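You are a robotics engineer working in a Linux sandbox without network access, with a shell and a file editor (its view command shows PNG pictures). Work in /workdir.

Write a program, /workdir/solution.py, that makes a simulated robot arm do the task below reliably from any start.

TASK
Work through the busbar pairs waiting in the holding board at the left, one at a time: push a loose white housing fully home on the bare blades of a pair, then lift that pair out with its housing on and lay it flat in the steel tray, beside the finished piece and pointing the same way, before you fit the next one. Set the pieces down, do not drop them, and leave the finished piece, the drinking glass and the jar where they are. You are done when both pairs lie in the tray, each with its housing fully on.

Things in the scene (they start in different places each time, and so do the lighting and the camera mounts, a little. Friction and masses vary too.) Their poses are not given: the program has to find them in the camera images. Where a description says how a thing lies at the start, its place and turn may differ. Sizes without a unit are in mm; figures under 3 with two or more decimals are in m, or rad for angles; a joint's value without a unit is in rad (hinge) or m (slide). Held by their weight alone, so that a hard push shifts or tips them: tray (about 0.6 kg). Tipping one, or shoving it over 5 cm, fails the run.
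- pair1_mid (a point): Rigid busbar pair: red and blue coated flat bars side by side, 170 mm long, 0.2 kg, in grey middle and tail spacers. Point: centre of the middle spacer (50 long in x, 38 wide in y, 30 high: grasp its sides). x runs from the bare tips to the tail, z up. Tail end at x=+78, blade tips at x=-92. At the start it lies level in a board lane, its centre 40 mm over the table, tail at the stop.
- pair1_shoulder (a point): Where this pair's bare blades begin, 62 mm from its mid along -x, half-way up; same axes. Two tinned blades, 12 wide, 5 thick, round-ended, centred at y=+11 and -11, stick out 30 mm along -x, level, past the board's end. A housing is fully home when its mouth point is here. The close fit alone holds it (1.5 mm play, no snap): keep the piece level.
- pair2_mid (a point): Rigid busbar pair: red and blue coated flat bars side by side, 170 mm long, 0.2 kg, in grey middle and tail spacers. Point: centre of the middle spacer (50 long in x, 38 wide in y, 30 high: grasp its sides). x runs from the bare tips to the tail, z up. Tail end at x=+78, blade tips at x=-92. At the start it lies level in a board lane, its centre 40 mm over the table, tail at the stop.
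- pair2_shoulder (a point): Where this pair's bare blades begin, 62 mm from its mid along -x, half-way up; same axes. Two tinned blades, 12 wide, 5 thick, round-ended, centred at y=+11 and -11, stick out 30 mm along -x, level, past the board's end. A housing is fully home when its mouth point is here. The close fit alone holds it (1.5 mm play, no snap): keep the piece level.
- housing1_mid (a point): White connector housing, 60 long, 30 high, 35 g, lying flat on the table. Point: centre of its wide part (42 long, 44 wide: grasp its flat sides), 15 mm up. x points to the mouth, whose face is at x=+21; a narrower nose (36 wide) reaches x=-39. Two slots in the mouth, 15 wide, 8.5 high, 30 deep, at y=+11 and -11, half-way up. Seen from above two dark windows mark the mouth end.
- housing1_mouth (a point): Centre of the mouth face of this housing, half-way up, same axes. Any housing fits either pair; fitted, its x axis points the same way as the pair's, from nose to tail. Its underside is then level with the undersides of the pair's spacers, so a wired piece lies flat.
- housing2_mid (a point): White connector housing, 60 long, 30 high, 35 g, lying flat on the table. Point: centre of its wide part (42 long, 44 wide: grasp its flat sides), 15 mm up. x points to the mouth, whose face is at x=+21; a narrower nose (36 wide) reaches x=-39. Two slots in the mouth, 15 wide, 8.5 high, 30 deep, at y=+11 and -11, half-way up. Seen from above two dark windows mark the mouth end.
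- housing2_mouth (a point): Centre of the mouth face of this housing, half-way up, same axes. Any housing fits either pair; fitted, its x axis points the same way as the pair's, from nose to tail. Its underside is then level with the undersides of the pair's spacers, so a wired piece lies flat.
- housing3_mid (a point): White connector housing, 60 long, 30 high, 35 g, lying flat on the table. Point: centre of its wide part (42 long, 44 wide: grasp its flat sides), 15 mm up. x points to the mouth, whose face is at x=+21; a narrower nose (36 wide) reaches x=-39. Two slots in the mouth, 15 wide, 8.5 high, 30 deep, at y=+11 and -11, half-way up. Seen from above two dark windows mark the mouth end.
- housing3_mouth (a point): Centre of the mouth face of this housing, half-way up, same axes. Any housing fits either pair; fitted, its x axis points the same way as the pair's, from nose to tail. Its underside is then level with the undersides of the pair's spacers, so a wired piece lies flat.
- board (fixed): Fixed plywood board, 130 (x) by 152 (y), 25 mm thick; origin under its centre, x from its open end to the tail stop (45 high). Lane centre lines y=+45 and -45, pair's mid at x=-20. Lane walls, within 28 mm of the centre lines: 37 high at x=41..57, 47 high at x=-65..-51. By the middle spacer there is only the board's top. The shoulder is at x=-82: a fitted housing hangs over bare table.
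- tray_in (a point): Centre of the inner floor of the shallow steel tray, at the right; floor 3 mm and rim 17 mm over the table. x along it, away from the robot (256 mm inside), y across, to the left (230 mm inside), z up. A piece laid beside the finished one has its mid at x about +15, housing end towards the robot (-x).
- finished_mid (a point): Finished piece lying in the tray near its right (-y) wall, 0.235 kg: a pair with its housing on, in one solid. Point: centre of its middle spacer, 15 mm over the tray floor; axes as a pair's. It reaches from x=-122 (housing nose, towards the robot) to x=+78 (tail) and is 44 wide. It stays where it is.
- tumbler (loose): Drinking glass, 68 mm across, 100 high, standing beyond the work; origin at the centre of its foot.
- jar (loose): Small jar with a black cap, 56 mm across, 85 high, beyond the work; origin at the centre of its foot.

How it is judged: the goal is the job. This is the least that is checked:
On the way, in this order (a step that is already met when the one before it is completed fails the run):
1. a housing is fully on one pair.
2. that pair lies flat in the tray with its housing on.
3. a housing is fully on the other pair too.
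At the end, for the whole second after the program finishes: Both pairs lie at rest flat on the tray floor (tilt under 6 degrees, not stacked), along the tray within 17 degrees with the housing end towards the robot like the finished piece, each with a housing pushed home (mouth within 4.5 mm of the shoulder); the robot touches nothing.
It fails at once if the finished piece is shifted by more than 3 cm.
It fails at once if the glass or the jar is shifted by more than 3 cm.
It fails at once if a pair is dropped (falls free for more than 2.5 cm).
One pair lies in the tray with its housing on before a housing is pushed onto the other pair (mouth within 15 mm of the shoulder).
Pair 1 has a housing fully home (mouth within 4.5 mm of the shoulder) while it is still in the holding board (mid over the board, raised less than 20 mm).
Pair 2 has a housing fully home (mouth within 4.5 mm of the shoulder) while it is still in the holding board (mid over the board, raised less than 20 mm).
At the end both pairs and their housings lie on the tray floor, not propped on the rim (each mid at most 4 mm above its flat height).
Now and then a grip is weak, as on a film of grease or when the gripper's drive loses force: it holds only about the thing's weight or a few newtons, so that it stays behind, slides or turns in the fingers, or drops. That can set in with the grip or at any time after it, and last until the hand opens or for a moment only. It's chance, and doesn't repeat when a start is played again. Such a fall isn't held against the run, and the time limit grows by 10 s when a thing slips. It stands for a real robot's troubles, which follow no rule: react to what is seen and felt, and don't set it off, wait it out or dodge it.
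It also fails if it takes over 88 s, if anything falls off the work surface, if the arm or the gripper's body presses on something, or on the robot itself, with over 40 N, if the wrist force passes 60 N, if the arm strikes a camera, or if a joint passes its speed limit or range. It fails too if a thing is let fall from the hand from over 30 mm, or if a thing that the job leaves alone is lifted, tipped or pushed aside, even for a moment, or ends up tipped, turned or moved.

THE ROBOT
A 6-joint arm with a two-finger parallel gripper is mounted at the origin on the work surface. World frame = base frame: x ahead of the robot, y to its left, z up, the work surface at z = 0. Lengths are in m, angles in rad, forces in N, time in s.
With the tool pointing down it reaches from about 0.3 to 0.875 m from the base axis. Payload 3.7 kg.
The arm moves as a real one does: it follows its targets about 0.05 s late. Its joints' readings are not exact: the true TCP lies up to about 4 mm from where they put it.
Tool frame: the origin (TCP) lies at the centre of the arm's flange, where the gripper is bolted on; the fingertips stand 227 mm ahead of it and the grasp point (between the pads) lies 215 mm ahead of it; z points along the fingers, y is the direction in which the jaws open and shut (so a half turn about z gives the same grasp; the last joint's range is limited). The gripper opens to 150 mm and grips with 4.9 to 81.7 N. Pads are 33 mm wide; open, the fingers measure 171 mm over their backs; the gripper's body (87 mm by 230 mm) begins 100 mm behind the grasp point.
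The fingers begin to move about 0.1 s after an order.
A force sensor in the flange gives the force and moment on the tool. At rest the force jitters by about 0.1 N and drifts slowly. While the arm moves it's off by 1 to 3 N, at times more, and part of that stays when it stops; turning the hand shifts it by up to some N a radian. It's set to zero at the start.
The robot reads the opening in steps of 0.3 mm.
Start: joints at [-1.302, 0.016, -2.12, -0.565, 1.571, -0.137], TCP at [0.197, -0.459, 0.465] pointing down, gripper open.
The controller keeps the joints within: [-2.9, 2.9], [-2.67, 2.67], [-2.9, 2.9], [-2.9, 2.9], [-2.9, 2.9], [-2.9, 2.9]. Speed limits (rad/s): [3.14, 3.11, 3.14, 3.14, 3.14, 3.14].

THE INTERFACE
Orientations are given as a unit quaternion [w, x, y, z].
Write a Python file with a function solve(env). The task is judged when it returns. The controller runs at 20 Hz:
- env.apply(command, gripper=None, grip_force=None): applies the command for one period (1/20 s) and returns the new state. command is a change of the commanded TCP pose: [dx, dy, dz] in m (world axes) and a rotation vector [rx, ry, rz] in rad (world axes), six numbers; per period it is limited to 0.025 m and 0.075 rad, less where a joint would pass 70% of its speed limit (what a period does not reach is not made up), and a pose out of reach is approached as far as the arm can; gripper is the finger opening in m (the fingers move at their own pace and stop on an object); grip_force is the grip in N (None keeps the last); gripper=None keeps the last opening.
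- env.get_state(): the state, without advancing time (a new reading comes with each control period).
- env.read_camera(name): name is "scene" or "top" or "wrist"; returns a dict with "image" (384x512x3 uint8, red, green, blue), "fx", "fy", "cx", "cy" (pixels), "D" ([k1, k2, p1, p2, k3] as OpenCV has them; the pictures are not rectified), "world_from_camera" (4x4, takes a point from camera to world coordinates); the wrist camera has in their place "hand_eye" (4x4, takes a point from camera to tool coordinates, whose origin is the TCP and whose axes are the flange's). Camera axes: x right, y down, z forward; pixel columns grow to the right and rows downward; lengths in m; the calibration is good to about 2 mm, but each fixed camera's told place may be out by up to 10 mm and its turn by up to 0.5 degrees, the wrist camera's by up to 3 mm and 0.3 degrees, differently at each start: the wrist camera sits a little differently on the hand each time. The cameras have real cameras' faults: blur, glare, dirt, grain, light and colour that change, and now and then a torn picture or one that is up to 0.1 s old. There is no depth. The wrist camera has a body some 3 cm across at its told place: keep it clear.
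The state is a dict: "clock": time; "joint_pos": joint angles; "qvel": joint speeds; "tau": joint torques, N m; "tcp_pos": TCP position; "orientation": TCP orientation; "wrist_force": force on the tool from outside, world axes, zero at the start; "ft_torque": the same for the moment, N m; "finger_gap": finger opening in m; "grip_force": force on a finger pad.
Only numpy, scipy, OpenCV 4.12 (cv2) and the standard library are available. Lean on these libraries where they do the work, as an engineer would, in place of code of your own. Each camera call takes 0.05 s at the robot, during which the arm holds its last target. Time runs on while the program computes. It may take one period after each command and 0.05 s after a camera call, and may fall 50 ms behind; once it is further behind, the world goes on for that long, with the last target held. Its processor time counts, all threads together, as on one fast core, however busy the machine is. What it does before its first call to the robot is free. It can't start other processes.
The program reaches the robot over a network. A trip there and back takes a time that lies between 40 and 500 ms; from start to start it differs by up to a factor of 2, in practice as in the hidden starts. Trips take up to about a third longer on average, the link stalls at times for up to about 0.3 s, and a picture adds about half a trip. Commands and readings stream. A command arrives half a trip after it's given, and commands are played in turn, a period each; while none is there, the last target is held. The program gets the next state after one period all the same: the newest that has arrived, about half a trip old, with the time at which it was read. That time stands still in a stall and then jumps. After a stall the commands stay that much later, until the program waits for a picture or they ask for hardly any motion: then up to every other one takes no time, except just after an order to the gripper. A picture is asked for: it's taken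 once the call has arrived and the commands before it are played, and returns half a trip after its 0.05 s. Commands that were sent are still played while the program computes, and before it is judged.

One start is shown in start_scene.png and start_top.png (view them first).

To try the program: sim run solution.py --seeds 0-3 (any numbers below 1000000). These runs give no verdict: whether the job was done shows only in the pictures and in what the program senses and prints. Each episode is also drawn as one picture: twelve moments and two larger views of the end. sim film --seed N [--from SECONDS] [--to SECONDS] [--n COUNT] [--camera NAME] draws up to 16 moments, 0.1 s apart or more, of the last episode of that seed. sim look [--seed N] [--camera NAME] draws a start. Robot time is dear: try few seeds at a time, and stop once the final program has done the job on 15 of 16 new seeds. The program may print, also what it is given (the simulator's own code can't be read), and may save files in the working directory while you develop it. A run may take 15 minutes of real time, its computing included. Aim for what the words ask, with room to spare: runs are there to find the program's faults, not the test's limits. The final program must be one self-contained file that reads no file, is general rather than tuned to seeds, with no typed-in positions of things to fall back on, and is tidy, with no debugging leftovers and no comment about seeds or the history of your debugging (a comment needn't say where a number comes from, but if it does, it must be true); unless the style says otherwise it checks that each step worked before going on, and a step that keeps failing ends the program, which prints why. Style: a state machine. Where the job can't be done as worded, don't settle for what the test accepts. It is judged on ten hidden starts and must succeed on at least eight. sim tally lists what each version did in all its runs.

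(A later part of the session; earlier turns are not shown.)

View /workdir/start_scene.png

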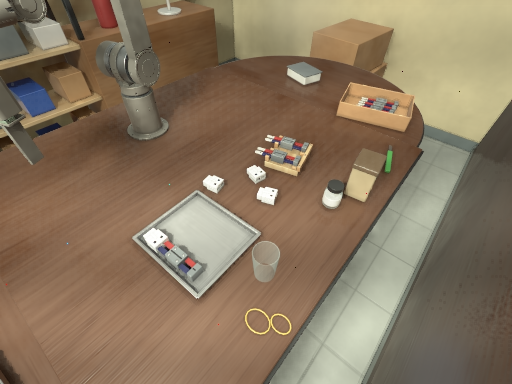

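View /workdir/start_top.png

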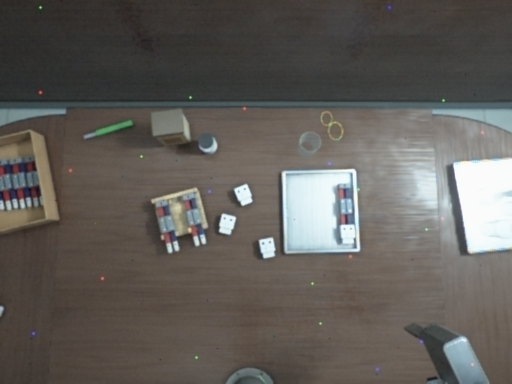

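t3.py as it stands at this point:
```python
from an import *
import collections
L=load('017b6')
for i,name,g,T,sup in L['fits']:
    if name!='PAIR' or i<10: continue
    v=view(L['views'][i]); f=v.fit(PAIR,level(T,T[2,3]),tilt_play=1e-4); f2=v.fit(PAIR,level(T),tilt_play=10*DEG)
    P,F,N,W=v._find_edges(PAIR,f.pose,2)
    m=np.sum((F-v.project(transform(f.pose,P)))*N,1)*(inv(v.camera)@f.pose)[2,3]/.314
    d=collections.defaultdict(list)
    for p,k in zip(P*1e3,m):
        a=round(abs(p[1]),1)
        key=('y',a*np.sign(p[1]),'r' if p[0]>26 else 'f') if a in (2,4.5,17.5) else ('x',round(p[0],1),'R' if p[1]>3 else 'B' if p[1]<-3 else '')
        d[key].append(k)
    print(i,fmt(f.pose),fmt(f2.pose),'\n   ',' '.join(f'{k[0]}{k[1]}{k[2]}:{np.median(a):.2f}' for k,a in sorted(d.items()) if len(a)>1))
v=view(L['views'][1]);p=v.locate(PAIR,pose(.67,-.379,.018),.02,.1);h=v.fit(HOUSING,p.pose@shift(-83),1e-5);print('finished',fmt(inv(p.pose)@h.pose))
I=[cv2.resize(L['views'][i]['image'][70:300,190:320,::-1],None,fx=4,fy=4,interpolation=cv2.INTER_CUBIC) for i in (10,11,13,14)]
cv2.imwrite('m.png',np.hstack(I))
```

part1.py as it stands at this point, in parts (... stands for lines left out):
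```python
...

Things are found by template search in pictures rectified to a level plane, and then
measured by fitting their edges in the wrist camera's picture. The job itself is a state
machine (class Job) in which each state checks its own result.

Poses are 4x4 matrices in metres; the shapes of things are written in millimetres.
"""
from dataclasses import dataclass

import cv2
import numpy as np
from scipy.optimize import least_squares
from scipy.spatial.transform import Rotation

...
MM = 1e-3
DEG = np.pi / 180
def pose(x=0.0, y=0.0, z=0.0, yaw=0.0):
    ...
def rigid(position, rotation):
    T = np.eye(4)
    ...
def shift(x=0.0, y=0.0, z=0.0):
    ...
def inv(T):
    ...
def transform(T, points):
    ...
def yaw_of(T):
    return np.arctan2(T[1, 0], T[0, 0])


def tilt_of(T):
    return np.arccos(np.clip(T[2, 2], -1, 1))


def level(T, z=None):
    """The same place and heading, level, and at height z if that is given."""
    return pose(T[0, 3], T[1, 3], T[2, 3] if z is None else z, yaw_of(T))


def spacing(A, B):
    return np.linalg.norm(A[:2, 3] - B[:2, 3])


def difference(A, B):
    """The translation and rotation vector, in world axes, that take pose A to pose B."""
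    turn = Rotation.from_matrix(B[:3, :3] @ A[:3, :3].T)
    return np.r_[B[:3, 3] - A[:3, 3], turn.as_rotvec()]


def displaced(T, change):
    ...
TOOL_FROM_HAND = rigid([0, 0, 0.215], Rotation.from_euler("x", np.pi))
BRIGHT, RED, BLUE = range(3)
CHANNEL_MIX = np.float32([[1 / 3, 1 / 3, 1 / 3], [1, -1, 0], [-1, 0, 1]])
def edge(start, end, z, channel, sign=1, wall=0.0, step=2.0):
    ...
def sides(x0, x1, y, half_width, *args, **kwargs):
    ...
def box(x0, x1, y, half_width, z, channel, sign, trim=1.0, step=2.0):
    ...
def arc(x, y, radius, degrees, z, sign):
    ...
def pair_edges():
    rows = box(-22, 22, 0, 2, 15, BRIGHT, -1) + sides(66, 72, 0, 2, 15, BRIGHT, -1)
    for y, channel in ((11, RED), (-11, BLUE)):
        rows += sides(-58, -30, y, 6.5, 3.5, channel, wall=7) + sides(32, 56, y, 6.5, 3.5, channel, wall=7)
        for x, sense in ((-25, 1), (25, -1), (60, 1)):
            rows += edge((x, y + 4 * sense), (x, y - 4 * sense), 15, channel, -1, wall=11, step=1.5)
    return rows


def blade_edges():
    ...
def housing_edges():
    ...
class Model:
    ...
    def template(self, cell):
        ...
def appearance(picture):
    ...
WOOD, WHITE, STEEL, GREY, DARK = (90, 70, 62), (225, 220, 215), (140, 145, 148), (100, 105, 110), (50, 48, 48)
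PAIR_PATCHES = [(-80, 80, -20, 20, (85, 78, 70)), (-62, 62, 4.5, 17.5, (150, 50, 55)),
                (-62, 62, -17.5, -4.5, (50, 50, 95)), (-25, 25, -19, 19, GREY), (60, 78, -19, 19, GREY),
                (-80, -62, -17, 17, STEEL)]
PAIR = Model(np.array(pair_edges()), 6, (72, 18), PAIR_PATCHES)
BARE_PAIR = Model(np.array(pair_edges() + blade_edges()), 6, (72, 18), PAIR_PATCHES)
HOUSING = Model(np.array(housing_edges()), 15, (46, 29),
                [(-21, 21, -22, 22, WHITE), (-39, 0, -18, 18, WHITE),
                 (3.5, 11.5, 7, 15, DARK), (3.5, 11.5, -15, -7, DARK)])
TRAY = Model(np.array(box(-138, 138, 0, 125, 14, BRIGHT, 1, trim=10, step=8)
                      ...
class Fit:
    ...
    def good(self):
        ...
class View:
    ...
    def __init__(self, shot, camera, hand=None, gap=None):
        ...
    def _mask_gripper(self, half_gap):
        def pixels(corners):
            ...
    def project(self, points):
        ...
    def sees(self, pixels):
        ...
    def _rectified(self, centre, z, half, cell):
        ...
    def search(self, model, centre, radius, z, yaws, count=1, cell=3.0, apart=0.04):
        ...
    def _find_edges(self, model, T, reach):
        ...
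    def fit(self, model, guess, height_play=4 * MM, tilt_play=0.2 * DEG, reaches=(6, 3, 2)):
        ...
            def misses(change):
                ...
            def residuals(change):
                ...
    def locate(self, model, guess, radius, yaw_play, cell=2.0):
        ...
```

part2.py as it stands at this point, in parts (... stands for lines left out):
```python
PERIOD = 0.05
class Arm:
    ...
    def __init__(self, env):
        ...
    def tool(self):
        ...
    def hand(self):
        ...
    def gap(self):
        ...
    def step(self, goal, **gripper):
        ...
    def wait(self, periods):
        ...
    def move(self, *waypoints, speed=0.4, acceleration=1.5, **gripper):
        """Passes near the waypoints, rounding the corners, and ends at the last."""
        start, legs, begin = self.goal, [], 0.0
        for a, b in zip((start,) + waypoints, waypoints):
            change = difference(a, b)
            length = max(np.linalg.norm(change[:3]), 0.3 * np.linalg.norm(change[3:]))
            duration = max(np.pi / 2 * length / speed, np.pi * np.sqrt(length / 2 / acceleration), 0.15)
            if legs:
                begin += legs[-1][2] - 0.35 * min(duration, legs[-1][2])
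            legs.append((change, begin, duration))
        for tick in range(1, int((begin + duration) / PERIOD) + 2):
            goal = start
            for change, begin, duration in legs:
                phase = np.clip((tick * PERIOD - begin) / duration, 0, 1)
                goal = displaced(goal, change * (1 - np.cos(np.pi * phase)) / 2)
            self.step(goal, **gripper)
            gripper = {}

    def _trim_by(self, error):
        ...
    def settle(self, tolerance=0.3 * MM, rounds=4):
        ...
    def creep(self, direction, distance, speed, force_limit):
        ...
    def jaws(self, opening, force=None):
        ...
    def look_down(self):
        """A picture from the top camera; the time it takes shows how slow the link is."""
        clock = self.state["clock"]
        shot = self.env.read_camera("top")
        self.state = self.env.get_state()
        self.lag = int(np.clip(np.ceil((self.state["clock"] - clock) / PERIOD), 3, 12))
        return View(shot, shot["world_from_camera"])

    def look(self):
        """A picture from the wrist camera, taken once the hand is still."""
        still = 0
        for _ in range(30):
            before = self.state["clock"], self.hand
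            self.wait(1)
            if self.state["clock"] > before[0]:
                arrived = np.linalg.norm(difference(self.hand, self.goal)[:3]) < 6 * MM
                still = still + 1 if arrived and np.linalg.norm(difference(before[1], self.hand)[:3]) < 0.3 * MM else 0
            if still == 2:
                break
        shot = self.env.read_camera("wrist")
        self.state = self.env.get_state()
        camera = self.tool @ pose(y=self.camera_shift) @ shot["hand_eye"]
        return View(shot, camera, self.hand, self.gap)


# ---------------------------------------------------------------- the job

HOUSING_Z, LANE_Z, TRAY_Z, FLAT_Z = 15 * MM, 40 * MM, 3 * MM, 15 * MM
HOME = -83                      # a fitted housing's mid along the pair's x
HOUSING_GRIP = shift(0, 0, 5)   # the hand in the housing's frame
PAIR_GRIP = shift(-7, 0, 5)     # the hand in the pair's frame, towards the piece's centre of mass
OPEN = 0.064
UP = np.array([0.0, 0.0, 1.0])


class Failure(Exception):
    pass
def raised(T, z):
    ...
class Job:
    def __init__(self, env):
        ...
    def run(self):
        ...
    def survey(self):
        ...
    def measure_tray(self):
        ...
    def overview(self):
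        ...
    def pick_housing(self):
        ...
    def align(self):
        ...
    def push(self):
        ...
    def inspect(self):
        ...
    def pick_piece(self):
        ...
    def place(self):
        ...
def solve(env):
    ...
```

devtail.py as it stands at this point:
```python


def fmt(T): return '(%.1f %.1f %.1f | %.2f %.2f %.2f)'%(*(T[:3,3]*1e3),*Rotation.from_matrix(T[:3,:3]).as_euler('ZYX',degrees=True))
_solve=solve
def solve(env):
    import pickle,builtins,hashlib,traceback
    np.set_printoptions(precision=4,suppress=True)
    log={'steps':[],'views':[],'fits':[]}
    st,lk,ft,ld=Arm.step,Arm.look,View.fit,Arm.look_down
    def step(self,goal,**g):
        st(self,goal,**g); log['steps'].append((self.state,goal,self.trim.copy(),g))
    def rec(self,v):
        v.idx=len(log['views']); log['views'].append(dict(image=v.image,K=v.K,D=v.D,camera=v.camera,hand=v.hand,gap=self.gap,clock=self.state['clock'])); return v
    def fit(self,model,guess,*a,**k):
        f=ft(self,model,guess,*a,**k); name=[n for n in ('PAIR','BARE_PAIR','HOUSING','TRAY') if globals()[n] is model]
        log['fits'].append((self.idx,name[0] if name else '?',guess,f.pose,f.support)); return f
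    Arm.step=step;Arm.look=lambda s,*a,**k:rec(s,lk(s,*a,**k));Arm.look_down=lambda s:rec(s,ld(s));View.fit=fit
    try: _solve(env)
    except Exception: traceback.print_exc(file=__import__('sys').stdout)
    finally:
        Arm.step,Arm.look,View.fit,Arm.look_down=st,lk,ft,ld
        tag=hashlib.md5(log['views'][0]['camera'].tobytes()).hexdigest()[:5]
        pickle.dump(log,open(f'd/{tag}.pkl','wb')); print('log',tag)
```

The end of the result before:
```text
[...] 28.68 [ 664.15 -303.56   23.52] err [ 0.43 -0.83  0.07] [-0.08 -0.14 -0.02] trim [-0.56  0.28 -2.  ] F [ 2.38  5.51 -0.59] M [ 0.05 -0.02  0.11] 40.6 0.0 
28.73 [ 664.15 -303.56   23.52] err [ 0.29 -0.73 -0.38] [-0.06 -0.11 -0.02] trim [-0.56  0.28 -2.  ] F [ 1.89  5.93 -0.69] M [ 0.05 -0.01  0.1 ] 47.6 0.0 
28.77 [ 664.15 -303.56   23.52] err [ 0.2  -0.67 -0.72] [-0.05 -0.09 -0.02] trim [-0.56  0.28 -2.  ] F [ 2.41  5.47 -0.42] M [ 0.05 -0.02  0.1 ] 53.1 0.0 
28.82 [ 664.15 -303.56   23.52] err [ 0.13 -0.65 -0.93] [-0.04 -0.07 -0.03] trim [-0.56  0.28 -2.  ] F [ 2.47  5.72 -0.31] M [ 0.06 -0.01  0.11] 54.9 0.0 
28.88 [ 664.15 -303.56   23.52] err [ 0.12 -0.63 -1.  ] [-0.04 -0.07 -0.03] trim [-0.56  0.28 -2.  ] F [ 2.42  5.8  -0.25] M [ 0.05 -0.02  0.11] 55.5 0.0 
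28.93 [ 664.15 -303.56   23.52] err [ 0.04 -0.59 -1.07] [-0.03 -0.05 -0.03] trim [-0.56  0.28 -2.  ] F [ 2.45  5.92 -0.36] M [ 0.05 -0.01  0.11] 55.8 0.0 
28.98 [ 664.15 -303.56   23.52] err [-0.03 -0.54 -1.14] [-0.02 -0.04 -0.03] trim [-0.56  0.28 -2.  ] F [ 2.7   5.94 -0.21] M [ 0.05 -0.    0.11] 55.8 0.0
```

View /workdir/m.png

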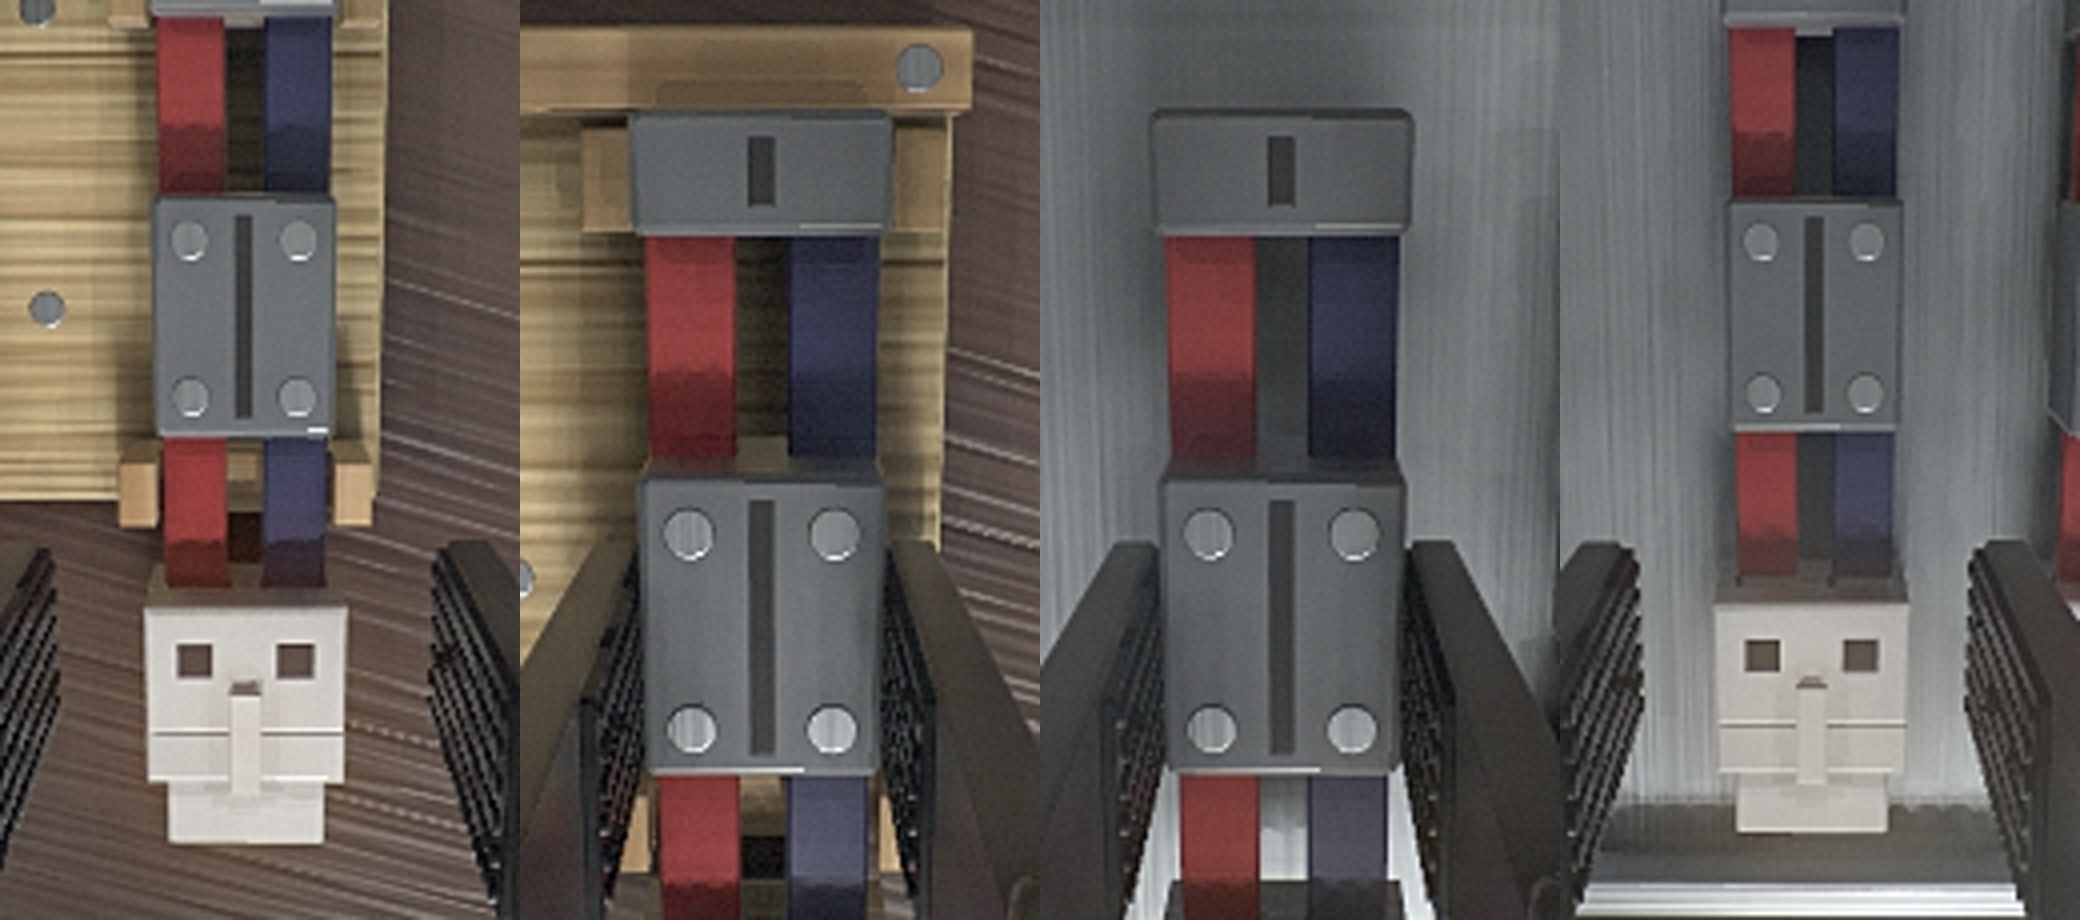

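```bash
cd /workdir; python3 - <<'E'
s=open('part1.py').read()
s=s.replace("sides(66, 72, 0, 2, 15, BRIGHT, -1)","box(64, 74, 0, 2, 15, BRIGHT, -1, step=1)")
s=s.replace("box(-22, 22, 0, 2, 15, BRIGHT, -1) +","box(-22, 22, 0, 2, 15, BRIGHT, -1, step=1.4) +")
s=s.replace("y, 6.5, 3.5","y, 6.9, 3.5").replace("y - 4 * sense), 15,","y - 4 * sense), 14,")
s=s.replace('''def level(T, z=None):''','''def pitch_of(T):
    return -np.arcsin(np.clip(T[2, 0], -1, 1))


def pitched(angle):
    return rigid([0, 0, 0], Rotation.from_euler("y", angle))


def level(T, z=None):''')
s=s.replace('''def difference(A, B):''','''def distance_to_box(points, T, x0, x1, half_width):
    """How far the nearest of the points is, seen from above, from a box in frame T (in mm)."""
    x, y, _ = transform(inv(level(T)), points).T / MM
    return np.hypot(x - np.clip(x, x0, x1), y - np.clip(y, -half_width, half_width)).min()


def difference(A, B):''')
s+='''
    def fit_tilted(self, model, guess):
        """Fits a thing that may be pitched, or higher or lower than guessed."""
        best = Fit(guess, 0.0)
        for pitch in (0, -10, 10, -20, 20, -30, 30):
            fit = self.fit(model, guess @ pitched(pitch * DEG), 15 * MM, 10 * DEG, reaches=(8, 5, 3, 2))
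            best = max(best, fit, key=lambda f: f.support)
            if best.support > 0.85:
                break
        return best

    def pixels_apart(self, model, A, B):
        """How differently the model shows in this picture at two poses."""
        points = model.edges[:, :3] * MM
        return np.linalg.norm(self.project(transform(A, points)) - self.project(transform(B, points)), axis=1).max()
'''
open('part1.py','w').write(s)
E
cat > part2.py <<'E'


# ---------------------------------------------------------------- moving

PERIOD = 0.05
BUMP_FORCE = 18.0
UP = np.array([0.0, 0.0, 1.0])


class Bumped(Exception):
    """The hand met something during a free move."""


class Dropped(Exception):
    """The fingers shut further than the held thing allows."""


class Arm:
    """Moves the hand frame along smooth paths, works the gripper and takes pictures."""

    def __init__(self, env):
        self.env = env
        self.state = env.get_state()
        self.goal = self.hand       # where the hand should be
        self.sent = self.tool       # the TCP pose that has been commanded
        self.trim = np.zeros(6)     # added to the goal to keep slow moves on their line
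        self.camera_shift = 0.0     # the wrist camera's sideways error, learnt from a held housing
        self.lag = 3                # periods from a command to the reading that shows it
        self.held_width = None

    @property
    def tool(self):
        return rigid(self.state["tcp_pos"], Rotation.from_quat(self.state["orientation"], scalar_first=True))

    @property
    def hand(self):
        return self.tool @ TOOL_FROM_HAND

    @property
    def gap(self):
        return self.state["finger_gap"]

    def step(self, goal, **gripper):
        self.goal = goal
        wanted = displaced(goal, self.trim) @ inv(TOOL_FROM_HAND)
        self.state = self.env.apply(difference(self.sent, wanted), **gripper)
        self.sent = wanted
        if self.held_width is not None and self.gap < self.held_width - 5 * MM:
            self.held_width = None
            raise Dropped

    def wait(self, periods):
        for _ in range(periods):
            self.step(self.goal)

    def move(self, *waypoints, speed=0.4, acceleration=1.5, opening=None):
        """Passes near the waypoints, rounding the corners, and ends at the last."""
        start, legs, begin = self.goal, [], 0.0
        for a, b in zip((start,) + waypoints, waypoints):
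            change = difference(a, b)
            length = max(np.linalg.norm(change[:3]), 0.3 * np.linalg.norm(change[3:]))
            duration = max(np.pi / 2 * length / speed, np.pi * np.sqrt(length / 2 / acceleration), PERIOD)
            if legs:
                begin += legs[-1][2] - 0.35 * min(duration, legs[-1][2])
            legs.append((change, begin, duration))
        rest = self.state["wrist_force"]
        for tick in range(1, int((begin + duration) / PERIOD) + 2):
            goal = start
            for change, begin, duration in legs:
                phase = np.clip((tick * PERIOD - begin) / duration, 0, 1)
                goal = displaced(goal, change * (1 - np.cos(np.pi * phase)) / 2)
            self.trim *= 0.85
            self.step(goal, gripper=opening if tick == 1 else None)
            push = self.state["wrist_force"] - rest
            if np.linalg.norm(push) > BUMP_FORCE:
                self.step(displaced(self.hand, np.r_[3 * MM * push / np.linalg.norm(push), 0, 0, 0]))
                raise Bumped
            rest = rest + 0.05 * push

    def creep(self, direction, distance, speed, force_limit):
        """Moves slowly along a straight line until it is resisted; returns whether it was."""
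        start, travelled, rest = self.goal, 0.0, self.state["wrist_force"]
        for tick in range(int(2 * distance / speed / PERIOD) + 20):
            clock = self.state["clock"]
            self.step(displaced(start, np.r_[direction * travelled, 0, 0, 0]))
            if (rest - self.state["wrist_force"]) @ direction > force_limit:
                return True
            if self.state["clock"] == clock:    # no news from the robot: go no further blind
                continue
            error = difference(self.hand, self.goal)
            behind = error[:3] @ direction
            if travelled >= distance and behind < 0.7 * MM:
                break
            error[:3] -= behind * direction
            limit = np.repeat([2 * MM, 0.4 * DEG], 3)
            self.trim = np.clip(self.trim + error * 0.4 / self.lag, -limit, limit)
            travelled = min(distance, travelled + speed * PERIOD * min(1, (tick + 1) / 3))
        return False

    def rest(self):
        """Waits until the hand has arrived and stands still."""
        still = 0
        for _ in range(30):
            clock, before = self.state["clock"], self.hand
            self.wait(1)
            if self.state["clock"] > clock:
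                arrived = np.linalg.norm(difference(self.hand, self.goal)[:3]) < 6 * MM
                slow = np.linalg.norm(difference(before, self.hand)[:3]) < 0.3 * MM
                still = still + 1 if arrived and slow else 0
            if still == 2:
                return

    def _wait_for_fingers(self, done):
        for _ in range(30):
            self.wait(1)
            if done():
                return True
        return False

    def grip(self, width, force):
        """Shuts the fingers; returns whether they stopped on a thing of the given width."""
        self.step(self.goal, gripper=0.0, grip_force=force)
        self._wait_for_fingers(lambda: self.gap < width + 2 * MM)
        self.wait(3)
        self.held_width = width if abs(self.gap - width) < 2.5 * MM else None
        return self.held_width is not None

    def release(self, opening):
        self.held_width = None
        self.step(self.goal, gripper=opening)
        self._wait_for_fingers(lambda: self.gap > opening - 3 * MM)

    def look_from_top(self):
        """A picture from the top camera; the time it takes shows how slow the link is."""
        clock = self.state["clock"]
        shot = self.env.read_camera("top")
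        self.state = self.env.get_state()
        self.lag = int(np.clip(np.ceil((self.state["clock"] - clock) / PERIOD), 3, 12))
        return View(shot, shot["world_from_camera"])

    def look(self):
        """A picture from the wrist camera, taken once the hand is still."""
        self.rest()
        shot = self.env.read_camera("wrist")
        self.state = self.env.get_state()
        camera = self.tool @ pose(y=self.camera_shift) @ shot["hand_eye"]
        return View(shot, camera, self.hand, self.gap)


# ---------------------------------------------------------------- the job

FLAT_Z, LANE_Z, TRAY_Z = 15 * MM, 40 * MM, 3 * MM   # a mid over its floor, a mid in a lane, the tray's floor
CARRY_Z, TRAVEL_Z, SEARCH_Z = 0.077, 0.125, 0.24    # hand heights: loaded, empty, for a wide view
REACH = (0.30, 0.86)
HOUSING_WIDTH, SPACER_WIDTH, OPENING, WIDE_OPEN = 44 * MM, 38 * MM, 60 * MM, 150 * MM
HOUSING_FORCE, PAIR_FORCE = 25.0, 50.0
HOUSING_GRIP = shift(0, 0, 5)       # the hand in the housing's frame
PAIR_GRIP = shift(-7, 0, 5)         # the hand in the pair's frame, towards the piece's centre of mass
HOME, BLADE = -83, 30               # a fitted housing's mid along the pair's x; the blades' length (mm)
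HEIGHT_TRIALS = (0, 1.5, -1.5, 3, -3)   # mm, tried in turn while the mouth butts against the blades
ANY_YAW = np.arange(-180, 180, 12) * DEG
MAX_ATTEMPTS = 8


class GaveUp(Exception):
    pass


@dataclass(eq=False)
class Piece:
    """One pair and what is known of it."""
    lane: np.ndarray
    pose: np.ndarray
    slot: np.ndarray = None
    done: bool = False


@dataclass
class Hold:
    """A thing in the fingers."""
    model: Model
    seen: np.ndarray        # its pose in the hand frame, as the camera measures it
    height: float           # its mid over the hand, known from the floor it was taken from
    tilt: float = 0.0       # its pitch in the hand, where that is more than the camera's uncertainty

    def hand_for(self, target):
        """The hand pose that puts the thing at the target."""
        return target @ inv(level(self.seen, self.height) @ pitched(self.tilt))


class Job:
    """The state machine. Each state is a method that returns the next state."""

    def __init__(self, env):
        self.arm = Arm(env)
        self.attempts = Counter()
        self.tray = self.finished = None
        self.pieces = []
        self.piece = None           # the piece in work
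        self.loose = []             # poses of the loose housings
        self.housing = None         # pose of the housing to be gripped next
        self.hold = None
        self.destination = None     # where the held piece is to be set down
        self.height_trial = 0

    def run(self):
        state = self.survey
        while state is not None:
            self.attempts[state.__name__] += 1
            if self.attempts[state.__name__] > MAX_ATTEMPTS:
                raise GaveUp(f"step '{state.__name__}' keeps failing")
            self.say(state.__name__)
            try:
                state = state()
            except Dropped:
                state = self.retry("the fingers lost their hold", self.recover_drop)
            except Bumped:
                state = self.retry("the hand met something", self.recover_bump)

    def say(self, text):
        print(f"{self.arm.state['clock']:5.1f} s  {text}")

    def retry(self, why, state):
        self.say(f"  {why}")
        return state

    # -- finding things

    def survey(self):
        """Finds the two waiting pairs, the finished piece and the housings roughly."""
        view = self.arm.look_from_top()
        ahead = np.array([np.mean(REACH), 0.0])
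        found = view.search(PAIR, ahead, 0.45, 0.03, np.arange(-44, 45, 4) * DEG, count=3, cell=3.5)
        finished, right, left = sorted((T for _, T in found), key=lambda T: T[1, 3])
        if found[-1][0] < 0.5 or spacing(right @ shift(y=90), left) > 20 * MM:
            return self.retry("the pairs are not clear in the top picture", self.survey)
        self.finished = level(finished, TRAY_Z + FLAT_Z)
        self.pieces = [Piece(level(T, LANE_Z), level(T, LANE_Z)) for T in (right, left)]
        between = (finished[:2, 3] + left[:2, 3]) / 2
        self.loose = [T for _, T in view.search(HOUSING, between, 0.25, FLAT_Z, ANY_YAW, count=3, cell=3.5)]
        return self.measure_tray

    def measure_tray(self):
        """Measures the tray and the finished piece, and shares out the room beside it."""
        guess = self.finished @ shift(-15, 85, -15)
        self.arm.move(level(guess @ shift(-10), SEARCH_Z - 0.03))
        view = self.arm.look()
        tray = view.locate(TRAY, guess, 0.05, 10 * DEG, cell=4)
        finished = view.locate(PAIR, self.finished, 0.04, 8 * DEG)
        if tray.support < 0.45 or not finished.good:
            return self.retry("the tray is not clear in the picture", self.measure_tray)
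        self.tray, self.finished = level(tray.pose, TRAY_Z), finished.pose
        room_from, room_to = (inv(self.tray) @ self.finished)[1, 3] / MM + 22, 115
        finger_room = (room_to - room_from - 2 * 44) / 3
        for i, piece in enumerate(self.pieces):
            piece.slot = self.tray @ shift(15, room_from + finger_room + 22 + i * (finger_room + 44), 15)
        return self.measure_board

    def measure_board(self):
        """Measures the pairs in their lanes, and the housings beside them."""
        places = np.array([T[:2, 3] for T in self.loose + [piece.lane for piece in self.pieces]])
        middle = (places.min(axis=0) + places.max(axis=0)) / 2
        self.arm.move(pose(middle[0] - 0.02, middle[1], SEARCH_Z))
        view = self.arm.look()
        fits = [view.locate(BARE_PAIR, piece.lane, 0.04, 8 * DEG) for piece in self.pieces]
        if not all(fit.good for fit in fits):
            self.loose = []
            return self.retry("the board is not clear in the picture", self.measure_board)
        for piece, fit in zip(self.pieces, fits):
            piece.lane = piece.pose = level(fit.pose, LANE_Z)
        self.loose = self.loose_housings(view)
        return self.next_piece

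    def loose_housings(self, view):
        fitted = [T @ shift(HOME) for T in [self.finished] + [p.pose for p in self.pieces if p.done]]
        fits = [view.fit(HOUSING, T) for _, T in view.search(HOUSING, view.hand[:3, 3], 0.3, FLAT_Z, ANY_YAW, count=6)]
        return [level(fit.pose, self.floor_under(fit.pose) + FLAT_Z) for fit in fits
                if fit.support > 0.75 and all(spacing(fit.pose, T) > 0.03 for T in fitted)]

    def floor_under(self, T):
        return TRAY_Z if distance_to_box(T[None, :3, 3], self.tray, -128, 128, 115) == 0 else 0.0

    def next_piece(self):
        self.attempts.clear()
        self.height_trial = 0
        self.piece = next((piece for piece in self.pieces if not piece.done), None)
        return self.choose_housing if self.piece else self.final_check

    # -- fitting a housing

    def choose_housing(self):
        """Takes one that is in the way if there is such, or else the nearest with room for the fingers."""
        board = self.pieces[0].lane @ shift(20, 45)

        def finger_room(housing):
            fingers = transform(housing, MM * np.array([(x, y, 0) for x in (-17, 0, 17) for y in (-42, 42)]))
            others = [(T, -39, 21, 22) for T in self.loose if T is not housing] + [(board, -112, 65, 76)]
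            if not self.floor_under(housing):
                others.append((self.tray, -138, 138, 125))
            return min(distance_to_box(fingers, *other) for other in others)

        def rank(housing):
            in_the_way = self.before_lanes(housing) or self.floor_under(housing) > 0
            return not in_the_way, finger_room(housing) < 4, housing[0, 3]

        usable = [T for T in self.loose if self.within_reach(T)]
        if not usable:
            return self.retry("no loose housing is known", self.find_housings)
        self.housing = min(usable, key=rank)
        self.loose = [T for T in self.loose if T is not self.housing]
        return self.sight_housing

    def before_lanes(self, T):
        """Whether a thing at T lies where a housing is brought up to the blades."""
        return any(distance_to_box(T[None, :3, 3], p.lane, -165, -62, 25) < 30 for p in self.pieces if not p.done)

    @staticmethod
    def within_reach(T):
        bearing = np.arctan2(T[1, 3], T[0, 3])
        return REACH[0] < np.hypot(*T[:2, 3]) < REACH[1] and np.cos(yaw_of(T) - bearing) > np.cos(140 * DEG)

    def find_housings(self):
        """Looks over the table between the board and the tray; from a new angle each time."""
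        middle = (2 * self.piece.lane[:2, 3] + self.tray[:2, 3]) / 3
        aside = (-0.08, 0.0, -0.14)[(self.attempts["find_housings"] - 1) % 3]
        self.travel(pose(middle[0] + aside, middle[1], SEARCH_Z), WIDE_OPEN)
        self.loose = self.loose_housings(self.arm.look())
        return self.choose_housing

    def travel(self, target, opening):
        """Takes the empty hand up, over everything on the table, and to the target."""
        arm = self.arm
        if arm.goal[2, 3] < TRAVEL_Z - 0.03:
            waypoints = [level(arm.goal, TRAVEL_Z)]
            if opening > arm.gap + 5 * MM:
                arm.move(waypoints.pop())
        else:
            waypoints = []
        if target[2, 3] < TRAVEL_Z and spacing(arm.goal, target) > 0.06:
            waypoints.append(level(target, TRAVEL_Z))
        arm.move(*waypoints, target, opening=opening)

    def sight_housing(self):
        self.travel(level(self.housing, 0.095), OPENING)
        for _ in range(2):
            fit = self.arm.look().locate(HOUSING, self.housing, 0.02, 15 * DEG)
            if fit.good:
                self.housing = level(fit.pose, self.housing[2, 3])
                return self.grip_housing
        return self.retry("the housing is not where it was", self.find_housings)

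    def take(self, model, T, grip, width, force):
        """Lowers the open hand on the thing at T and grips it; returns whether it is held."""
        arm = self.arm
        arm.move(T @ grip @ shift(z=45), T @ grip, acceleration=0.7)
        arm.wait(arm.lag)
        if arm.grip(width, force):
            for _ in range(2):
                view = arm.look()
                fit = view.fit(model, T)
                if fit.good:
                    seen = inv(view.hand) @ fit.pose
                    arm.camera_shift += seen[1, 3]      # the fingers centre what they hold
                    seen[1, 3] = 0
                    self.hold = Hold(model, seen, (inv(view.hand) @ T)[2, 3])
                    return True
        arm.release(OPENING)
        return False

    def grip_housing(self):
        if not self.take(HOUSING, self.housing, HOUSING_GRIP, HOUSING_WIDTH, HOUSING_FORCE):
            return self.retry("the housing is not in the fingers", self.find_housings)
        return self.bring_housing

    def bring_housing(self):
        """Carries the housing round the board to just before the blades."""
        arm, pair = self.arm, self.piece.pose
        front = self.hold.hand_for(pair @ shift(HOME - BLADE - 13))
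        x, y = (inv(pair) @ arm.goal)[:2, 3] / MM
        clear_x = HOME - BLADE - 25
        if self.before_lanes(self.housing) and x > clear_x:     # it may lie under the blades
            arm.move(displaced(arm.goal, np.r_[pair[:3, 0] * (clear_x - x) * MM + UP * MM, 0, 0, 0]))
            x = clear_x
        waypoints = [level(arm.goal, CARRY_Z)]
        if x > clear_x:
            waypoints.append(level(pair @ shift(clear_x, y), CARRY_Z))
        arm.move(*waypoints, level(front, CARRY_Z), front, acceleration=1.2)
        return self.align_housing

    def view_hold(self):
        """A picture, and whether the held thing has moved in the fingers (two pictures must agree)."""
        for _ in range(2):
            view = self.arm.look()
            expected = view.hand @ self.hold.seen
            fit = view.fit(self.hold.model, expected)
            if fit.good and view.pixels_apart(self.hold.model, expected, fit.pose) < 2.0:
                return view, False
        return view, True

    def remeasure_hold(self, view):
        """Follows a thing that has slid or turned in the fingers."""
        hold = self.hold
        fits = [view.fit_tilted(hold.model, view.hand @ shift(z=-sag) @ hold.seen) for sag in (0, 10)]
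        fit = max(fits, key=lambda f: f.support)
        if fit.good:
            seen = inv(view.hand) @ fit.pose
            tilt = np.clip(pitch_of(seen), -20 * DEG, 20 * DEG) if abs(pitch_of(seen)) > 4 * DEG else 0.0
            self.hold = Hold(hold.model, seen, hold.height + seen[2, 3] - hold.seen[2, 3], tilt)
        return fit.good

    def align_housing(self):
        """Lines the mouth up with the blades, both seen in one picture."""
        arm, piece = self.arm, self.piece
        for _ in range(4):
            view, slipped = self.view_hold()
            if slipped:
                self.remeasure_hold(view)
                return self.retry("the housing moved in the fingers", self.put_housing_down)
            fit = view.fit(BARE_PAIR, piece.pose, reaches=(9, 4, 2))
            if not fit.good:
                fit = view.locate(BARE_PAIR, piece.pose, 0.015, 4 * DEG)
            if not fit.good:
                continue
            piece.pose = level(fit.pose, LANE_Z)
            target = self.hold.hand_for(piece.pose @ shift(HOME - BLADE - 10, 0, HEIGHT_TRIALS[self.height_trial]))
            miss = inv(view.hand) @ target
            arm.move(target, acceleration=0.2)
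            if abs(miss[1, 3]) < 1.5 * MM and abs(yaw_of(miss)) < 1.0 * DEG:
                return self.push_housing
        return self.retry("the housing does not line up with the blades", self.align_housing)

    def push_housing(self):
        """Pushes the housing along the blades until it stops, and sees how far it got."""
        arm, piece = self.arm, self.piece
        in_lane = self.in_lane(piece)
        gap = gap_between(piece.pose, arm.goal @ self.hold.seen)
        arm.creep(piece.pose[:3, 0], (gap + (6 if in_lane else 2)) * MM, 0.02, 5.0)
        view, slipped = self.view_hold()
        if slipped:
            self.remeasure_hold(view)
        pair = view.fit(PAIR, piece.pose)
        if pair.good:
            piece.pose = level(pair.pose, piece.pose[2, 3])
        gap = gap_between(piece.pose, view.hand @ self.hold.seen)
        if gap < 2.0 or (gap < 12 and self.attempts["push_housing"] > 2):
            arm.move(arm.goal @ shift(-1))
            arm.release(OPENING)
            self.hold = None
            return self.check_piece
        if gap < 12:
            arm.move(arm.hand @ shift(-2), acceleration=0.2)
            arm.rest()
            return self.retry(f"the housing stopped {gap:.1f} mm short", self.push_housing)
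        arm.move(arm.goal @ shift(gap - BLADE - 13), speed=0.06)
        if slipped:
            return self.retry("the housing moved in the fingers", self.put_housing_down)
        self.height_trial = (self.height_trial + 1) % len(HEIGHT_TRIALS)
        return self.retry(f"the housing is blocked {gap:.1f} mm short", self.align_housing)

    def lower_and_release(self, target):
        """Sets the held thing down at the target, feeling for the floor, and lets go."""
        arm = self.arm
        hand = self.hold.hand_for(target)
        near = displaced(hand, np.r_[UP * 9 * MM, 0, 0, 0])
        above = displaced(hand, np.r_[UP * max(arm.goal[2, 3] - hand[2, 3], 9 * MM), 0, 0, 0])
        arm.move(above, near, acceleration=0.6)
        arm.wait(arm.lag)
        if not arm.creep(-UP, 30 * MM, 0.015, 3.5):
            return False
        arm.release(self.arm.held_width + 16 * MM)
        self.hold = None
        return True

    def put_housing_down(self):
        """Lays the housing on the table before the lane, to grip it afresh."""
        self.housing = level(self.piece.pose @ shift(HOME - BLADE - 27), FLAT_Z)
        if not self.lower_and_release(self.housing):
            self.remeasure_hold(self.arm.look())
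            return self.retry("the table was not felt", self.put_housing_down)
        return self.sight_housing

    # -- laying the piece in the tray

    @staticmethod
    def lies_at(T, place, play):
        off = inv(place) @ T
        return np.linalg.norm(off[:3, 3]) < play and abs(yaw_of(off)) < 6 * DEG and tilt_of(T) < 1 * DEG

    def in_lane(self, piece):
        return self.lies_at(piece.pose, piece.lane, 10 * MM)

    def measure_piece(self, view, piece):
        """Updates the piece's pose; returns whether it was seen, and its housing's pose if that is on."""
        fit = view.locate(PAIR, level(piece.pose), 0.02, 10 * DEG)
        free = view.fit_tilted(PAIR, fit.pose)
        if not free.good:
            return False, None
        over_lane = spacing(free.pose, piece.lane) < 15 * MM
        resting_z = LANE_Z if over_lane else self.floor_under(free.pose) + FLAT_Z
        if fit.good and tilt_of(free.pose) < 4.5 * DEG and abs(fit.pose[2, 3] - resting_z) < 9 * MM:
            seen, piece.pose = fit.pose, level(fit.pose, resting_z)
        else:
            seen = piece.pose = free.pose
        hanging = 1.7 if over_lane else 0
        for out in (0, 6, 12, 18, 24):
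            housing = view.fit(HOUSING, seen @ shift(HOME - out, 0, -hanging), 0.3 * MM, 2 * DEG)
            on_pair = inv(seen) @ housing.pose
            if housing.support > 0.7 and abs(on_pair[1, 3]) < 4 * MM and abs(yaw_of(on_pair)) < 10 * DEG:
                return True, piece.pose @ on_pair
        return True, None

    def check_piece(self):
        """Looks at the piece from above and decides what it needs next."""
        piece = self.piece
        self.travel(level(piece.pose @ shift(-45), piece.pose[2, 3] + 0.085), OPENING)
        for _ in range(2):
            seen, housing = self.measure_piece(self.arm.look(), piece)
            gap = np.inf if housing is None else gap_between(piece.pose, housing)
            if gap < 1.8:
                break
        if not seen:
            return self.retry("the piece is not where it was", self.find_piece)
        in_lane, in_slot = self.in_lane(piece), self.lies_at(piece.pose, piece.slot, 8 * MM)
        if housing is None:
            self.destination = piece.lane @ shift(-3)
            return self.retry("the pair has no housing on", self.find_housings if in_lane else self.grip_piece)
        self.say(f"  the housing is {gap:.1f} mm from the shoulder")
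        if gap > (1.8 if in_lane else 2.8 if in_slot else 12) and tilt_of(piece.pose) < 1 * DEG:
            self.housing = housing
            return self.reseat_housing
        if in_slot:
            piece.done = True
            return self.next_piece
        self.destination = piece.slot
        return self.grip_piece

    def reseat_housing(self):
        """Grips a housing that is on the blades but not home."""
        housing = level(self.housing)
        if not self.take(HOUSING, housing, HOUSING_GRIP, HOUSING_WIDTH, HOUSING_FORCE):
            return self.retry("the housing is not in the fingers", self.check_piece)
        self.arm.move(self.arm.goal @ shift(z=1), acceleration=0.2)
        self.arm.rest()
        return self.push_housing

    def grip_piece(self):
        if not self.within_reach(self.piece.pose):
            raise GaveUp("the piece lies out of reach")
        if not self.take(PAIR, self.piece.pose, PAIR_GRIP, SPACER_WIDTH, PAIR_FORCE):
            return self.retry("the piece is not in the fingers", self.check_piece)
        return self.lift_piece

    def lift_piece(self):
        """Lifts the piece clear of its lane, checking on the way that it comes along."""
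        arm, start = self.arm, self.piece.pose
        for height in (start[2, 3] + 10 * MM, max(CARRY_Z - 5 * MM, start[2, 3] + 25 * MM)):
            arm.move(self.hold.hand_for(level(start @ shift(-1), height)), acceleration=0.6)
            view, slipped = self.view_hold()
            if slipped:
                self.remeasure_hold(view)
                self.destination = start @ shift(-2)
                return self.retry("the piece moved in the fingers", self.set_piece_down)
        return self.carry_piece

    def carry_piece(self):
        """Crosses on the robot's side of the work, away from the glass and the jar."""
        arm = self.arm
        above = level(self.hold.hand_for(self.destination), arm.goal[2, 3])
        corner = above.copy()
        if spacing(arm.goal, above) > 0.1:
            corner[0, 3] = min(above[0, 3], arm.goal[0, 3] - 0.03)
        arm.move(corner, above, speed=0.3, acceleration=0.8)
        view, slipped = self.view_hold()
        if slipped:
            self.say("  the piece moved in the fingers")
            self.remeasure_hold(view)
        return self.set_piece_down

    def set_piece_down(self):
        if not self.lower_and_release(self.destination):
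            self.remeasure_hold(self.arm.look())
            return self.retry("the floor was not felt", self.set_piece_down)
        self.piece.pose = self.destination
        return self.check_piece

    def find_piece(self):
        """Searches round the piece's last known place."""
        piece = self.piece
        aside = (-0.04, 0.03, -0.11)[(self.attempts["find_piece"] - 1) % 3]
        self.travel(pose(piece.pose[0, 3] + aside, piece.pose[1, 3], SEARCH_Z - 0.04), WIDE_OPEN)
        view = self.arm.look()
        others = [self.finished] + [other.pose for other in self.pieces if other is not piece]
        for _, match in view.search(PAIR, piece.pose[:3, 3], 0.2, 0.028, np.arange(-180, 180, 4) * DEG, count=4):
            fit = view.fit_tilted(PAIR, match)
            if fit.good and all(spacing(fit.pose, T) > 0.025 for T in others):
                piece.pose = fit.pose
                return self.check_piece
        return self.retry("the piece is not in sight", self.find_piece)

    def final_check(self):
        """Sees, from well clear of them, that both pieces still lie as they were left."""
        self.travel(level(self.tray @ shift(-25, 20), 0.17), WIDE_OPEN)
        for piece in self.pieces:
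            for _ in range(3):
                seen, housing = self.measure_piece(self.arm.look(), piece)
                piece.done = (housing is not None and gap_between(piece.pose, housing) < 3.6
                              and self.lies_at(piece.pose, piece.slot, 12 * MM))
                if piece.done:
                    break
            else:
                self.piece = piece
                return self.retry("a piece has been disturbed", self.check_piece)
        self.say("both pieces lie in the tray with their housings on")
        return None

    # -- troubles

    def recover_drop(self):
        hold, self.hold = self.hold, None
        self.arm.release(OPENING)
        if hold.model is HOUSING:
            near_blades = spacing(self.arm.hand, self.piece.pose @ shift(HOME)) < (BLADE + 5) * MM
            return self.check_piece if near_blades else self.find_housings
        self.piece.pose = level(self.arm.hand @ hold.seen, self.piece.pose[2, 3])
        return self.check_piece if self.in_lane(self.piece) else self.find_piece

    def recover_bump(self):
        arm = self.arm
        arm.rest()
        arm.move(displaced(arm.goal, np.r_[UP * 12 * MM, 0, 0, 0]), acceleration=0.5)
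        if self.hold is not None:
            self.remeasure_hold(arm.look())
            return self.put_housing_down if self.hold.model is HOUSING else self.set_piece_down
        if self.piece is None:
            raise GaveUp("something is in the way of the empty hand")
        return self.check_piece


def gap_between(pair, housing):
    """How far the housing's mouth is from the pair's shoulder, in mm."""
    return HOME - (inv(pair) @ housing)[0, 3] / MM


def solve(env):
    try:
        Job(env).run()
    except GaveUp as reason:
        print(f"Stopped: {reason}.")
E
sed -i 's/^from dataclasses import dataclass/from collections import Counter\nfrom dataclasses import dataclass/' part1.py
sed -i 's/look_down/look_from_top/g' devtail.py
python3 - <<'E'
s=open('/workdir/devtail.py').read()
s=s.replace("'fits':[]}","'fits':[],'say':[]}\n    sy=Job.say\n    def say(self,t):\n        log['say'].append((self.arm.state['clock'],t))\n        if t.startswith(' ') or t.startswith('both'): sy(self,t)\n    Job.say=say")
s=s.replace("        tag=hash","        Job.say=sy\n        tag=hash")
open('/workdir/devtail.py','w').write(s)
E
cat > b.sh <<'E'
cat part1.py part2.py > solution.py; cat solution.py devtail.py > dev.py
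E
sh b.sh; python3 t3.py | grep -v '^  '; sim run dev.py --seeds 2-5
```

```text
10 (575.2 146.1 41.8 | 15.75 -0.00 -0.00) (575.4 146.1 41.7 | 15.71 -1.21 -0.54) 
11 (575.1 146.2 41.6 | 15.74 0.00 -0.00) (575.0 146.2 41.6 | 15.74 0.24 -0.22) 
12 (574.2 145.7 81.1 | 15.72 0.00 -0.00) (574.1 145.7 81.0 | 15.72 0.56 -0.02) 
13 (670.5 -303.6 60.6 | 0.68 0.00 -0.00) (670.4 -303.6 60.5 | 0.69 0.59 -0.15) 
14 (671.0 -304.7 19.3 | 0.81 -0.00 -0.00) (671.3 -304.8 19.7 | 0.76 -1.83 -0.39) 
20 (550.4 232.9 41.2 | 15.77 0.00 -0.00) (550.4 232.8 41.4 | 15.79 0.45 -0.60) 
21 (550.6 233.0 42.4 | 15.75 0.00 0.00) (550.5 233.0 42.6 | 15.76 0.63 0.05) 
22 (550.4 232.8 41.6 | 15.90 0.00 -0.00) (550.3 232.7 41.6 | 15.92 0.62 -0.31) 
23 (549.0 232.3 81.0 | 15.90 0.00 -0.00) (548.9 232.2 80.9 | 15.91 0.84 -0.27) 
24 (668.4 -230.1 61.1 | 0.74 0.00 -0.00) (668.3 -230.2 61.2 | 0.74 0.13 -0.50) 
25 (670.8 -230.4 20.2 | 0.71 -0.00 -0.00) (670.9 -230.5 20.6 | 0.68 -0.22 -0.64) 
finished (-82.7 -0.0 -0.0 | -0.52 0.01 0.00)
seed 2: ran (65.11 s, 1.32 s of it while the program computed)
  peaks (forces smoothed over 0.04 s; joint_speed as a share of its limit): {'wrist_N': 31.48, 'joint_speed': 0.49}
  printed:
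      8.7 s    the fingers lost their hold
     22.6 s    the housing is 0.2 mm from the shoulder
     33.3 s    the housing is 1.4 mm from the shoulder
     37.8 s    the fingers lost their hold
     51.7 s    the housing is 0.3 mm from the shoulder
     62.3 s    the housing is 1.5 mm from the shoulder
     63.7 s  both pieces lie in the tray with their housings on
    log d7ea9
seed 3: ran (48.81 s, 0.88 s of it while the program computed)
  peaks (forces smoothed over 0.04 s; joint_speed as a share of its limit): {'wrist_N': 19.54, 'joint_speed': 0.36}
  printed:
     14.7 s    the housing is 0.3 mm from the shoulder
     24.7 s    the housing is 1.2 mm from the shoulder
     36.1 s    the housing is -0.0 mm from the shoulder
     46.2 s    the housing is 1.2 mm from the shoulder
     47.4 s  both pieces lie in the tray with their housings on
    log 3e327
seed 4: ran (50.28 s, 0.88 s of it while the program computed)
  peaks (forces smoothed over 0.04 s; joint_speed as a share of its limit): {'wrist_N': 25.5, 'joint_speed': 0.57}
  printed:
     15.7 s    the housing is 0.2 mm from the shoulder
     25.6 s    the housing is 1.5 mm from the shoulder
     37.7 s    the housing is 0.2 mm from the shoulder
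     47.5 s    the housing is 0.5 mm from the shoulder
     48.9 s  both pieces lie in the tray with their housings on
    log b7f20
seed 5: ran (50.46 s, 0.88 s of it while the program computed)
  peaks (forces smoothed over 0.04 s; joint_speed as a share of its limit): {'wrist_N': 19.2, 'joint_speed': 0.42}
  printed:
     15.7 s    the housing is 0.2 mm from the shoulder
     26.1 s    the housing is 1.2 mm from the shoulder
     37.5 s    the housing is 0.2 mm from the shoulder
     47.7 s    the housing is 1.1 mm from the shoulder
     49.1 s  both pieces lie in the tray with their housings on
    log b0bb7
seed 2 drawn, picture: /workdir/pics/film_7_2.png
seed 3 drawn, picture: /workdir/pics/film_7_3.png
seed 4 drawn, picture: /workdir/pics/film_7_4.png
seed 5 drawn, picture: /workdir/pics/film_7_5.png
4 run
```

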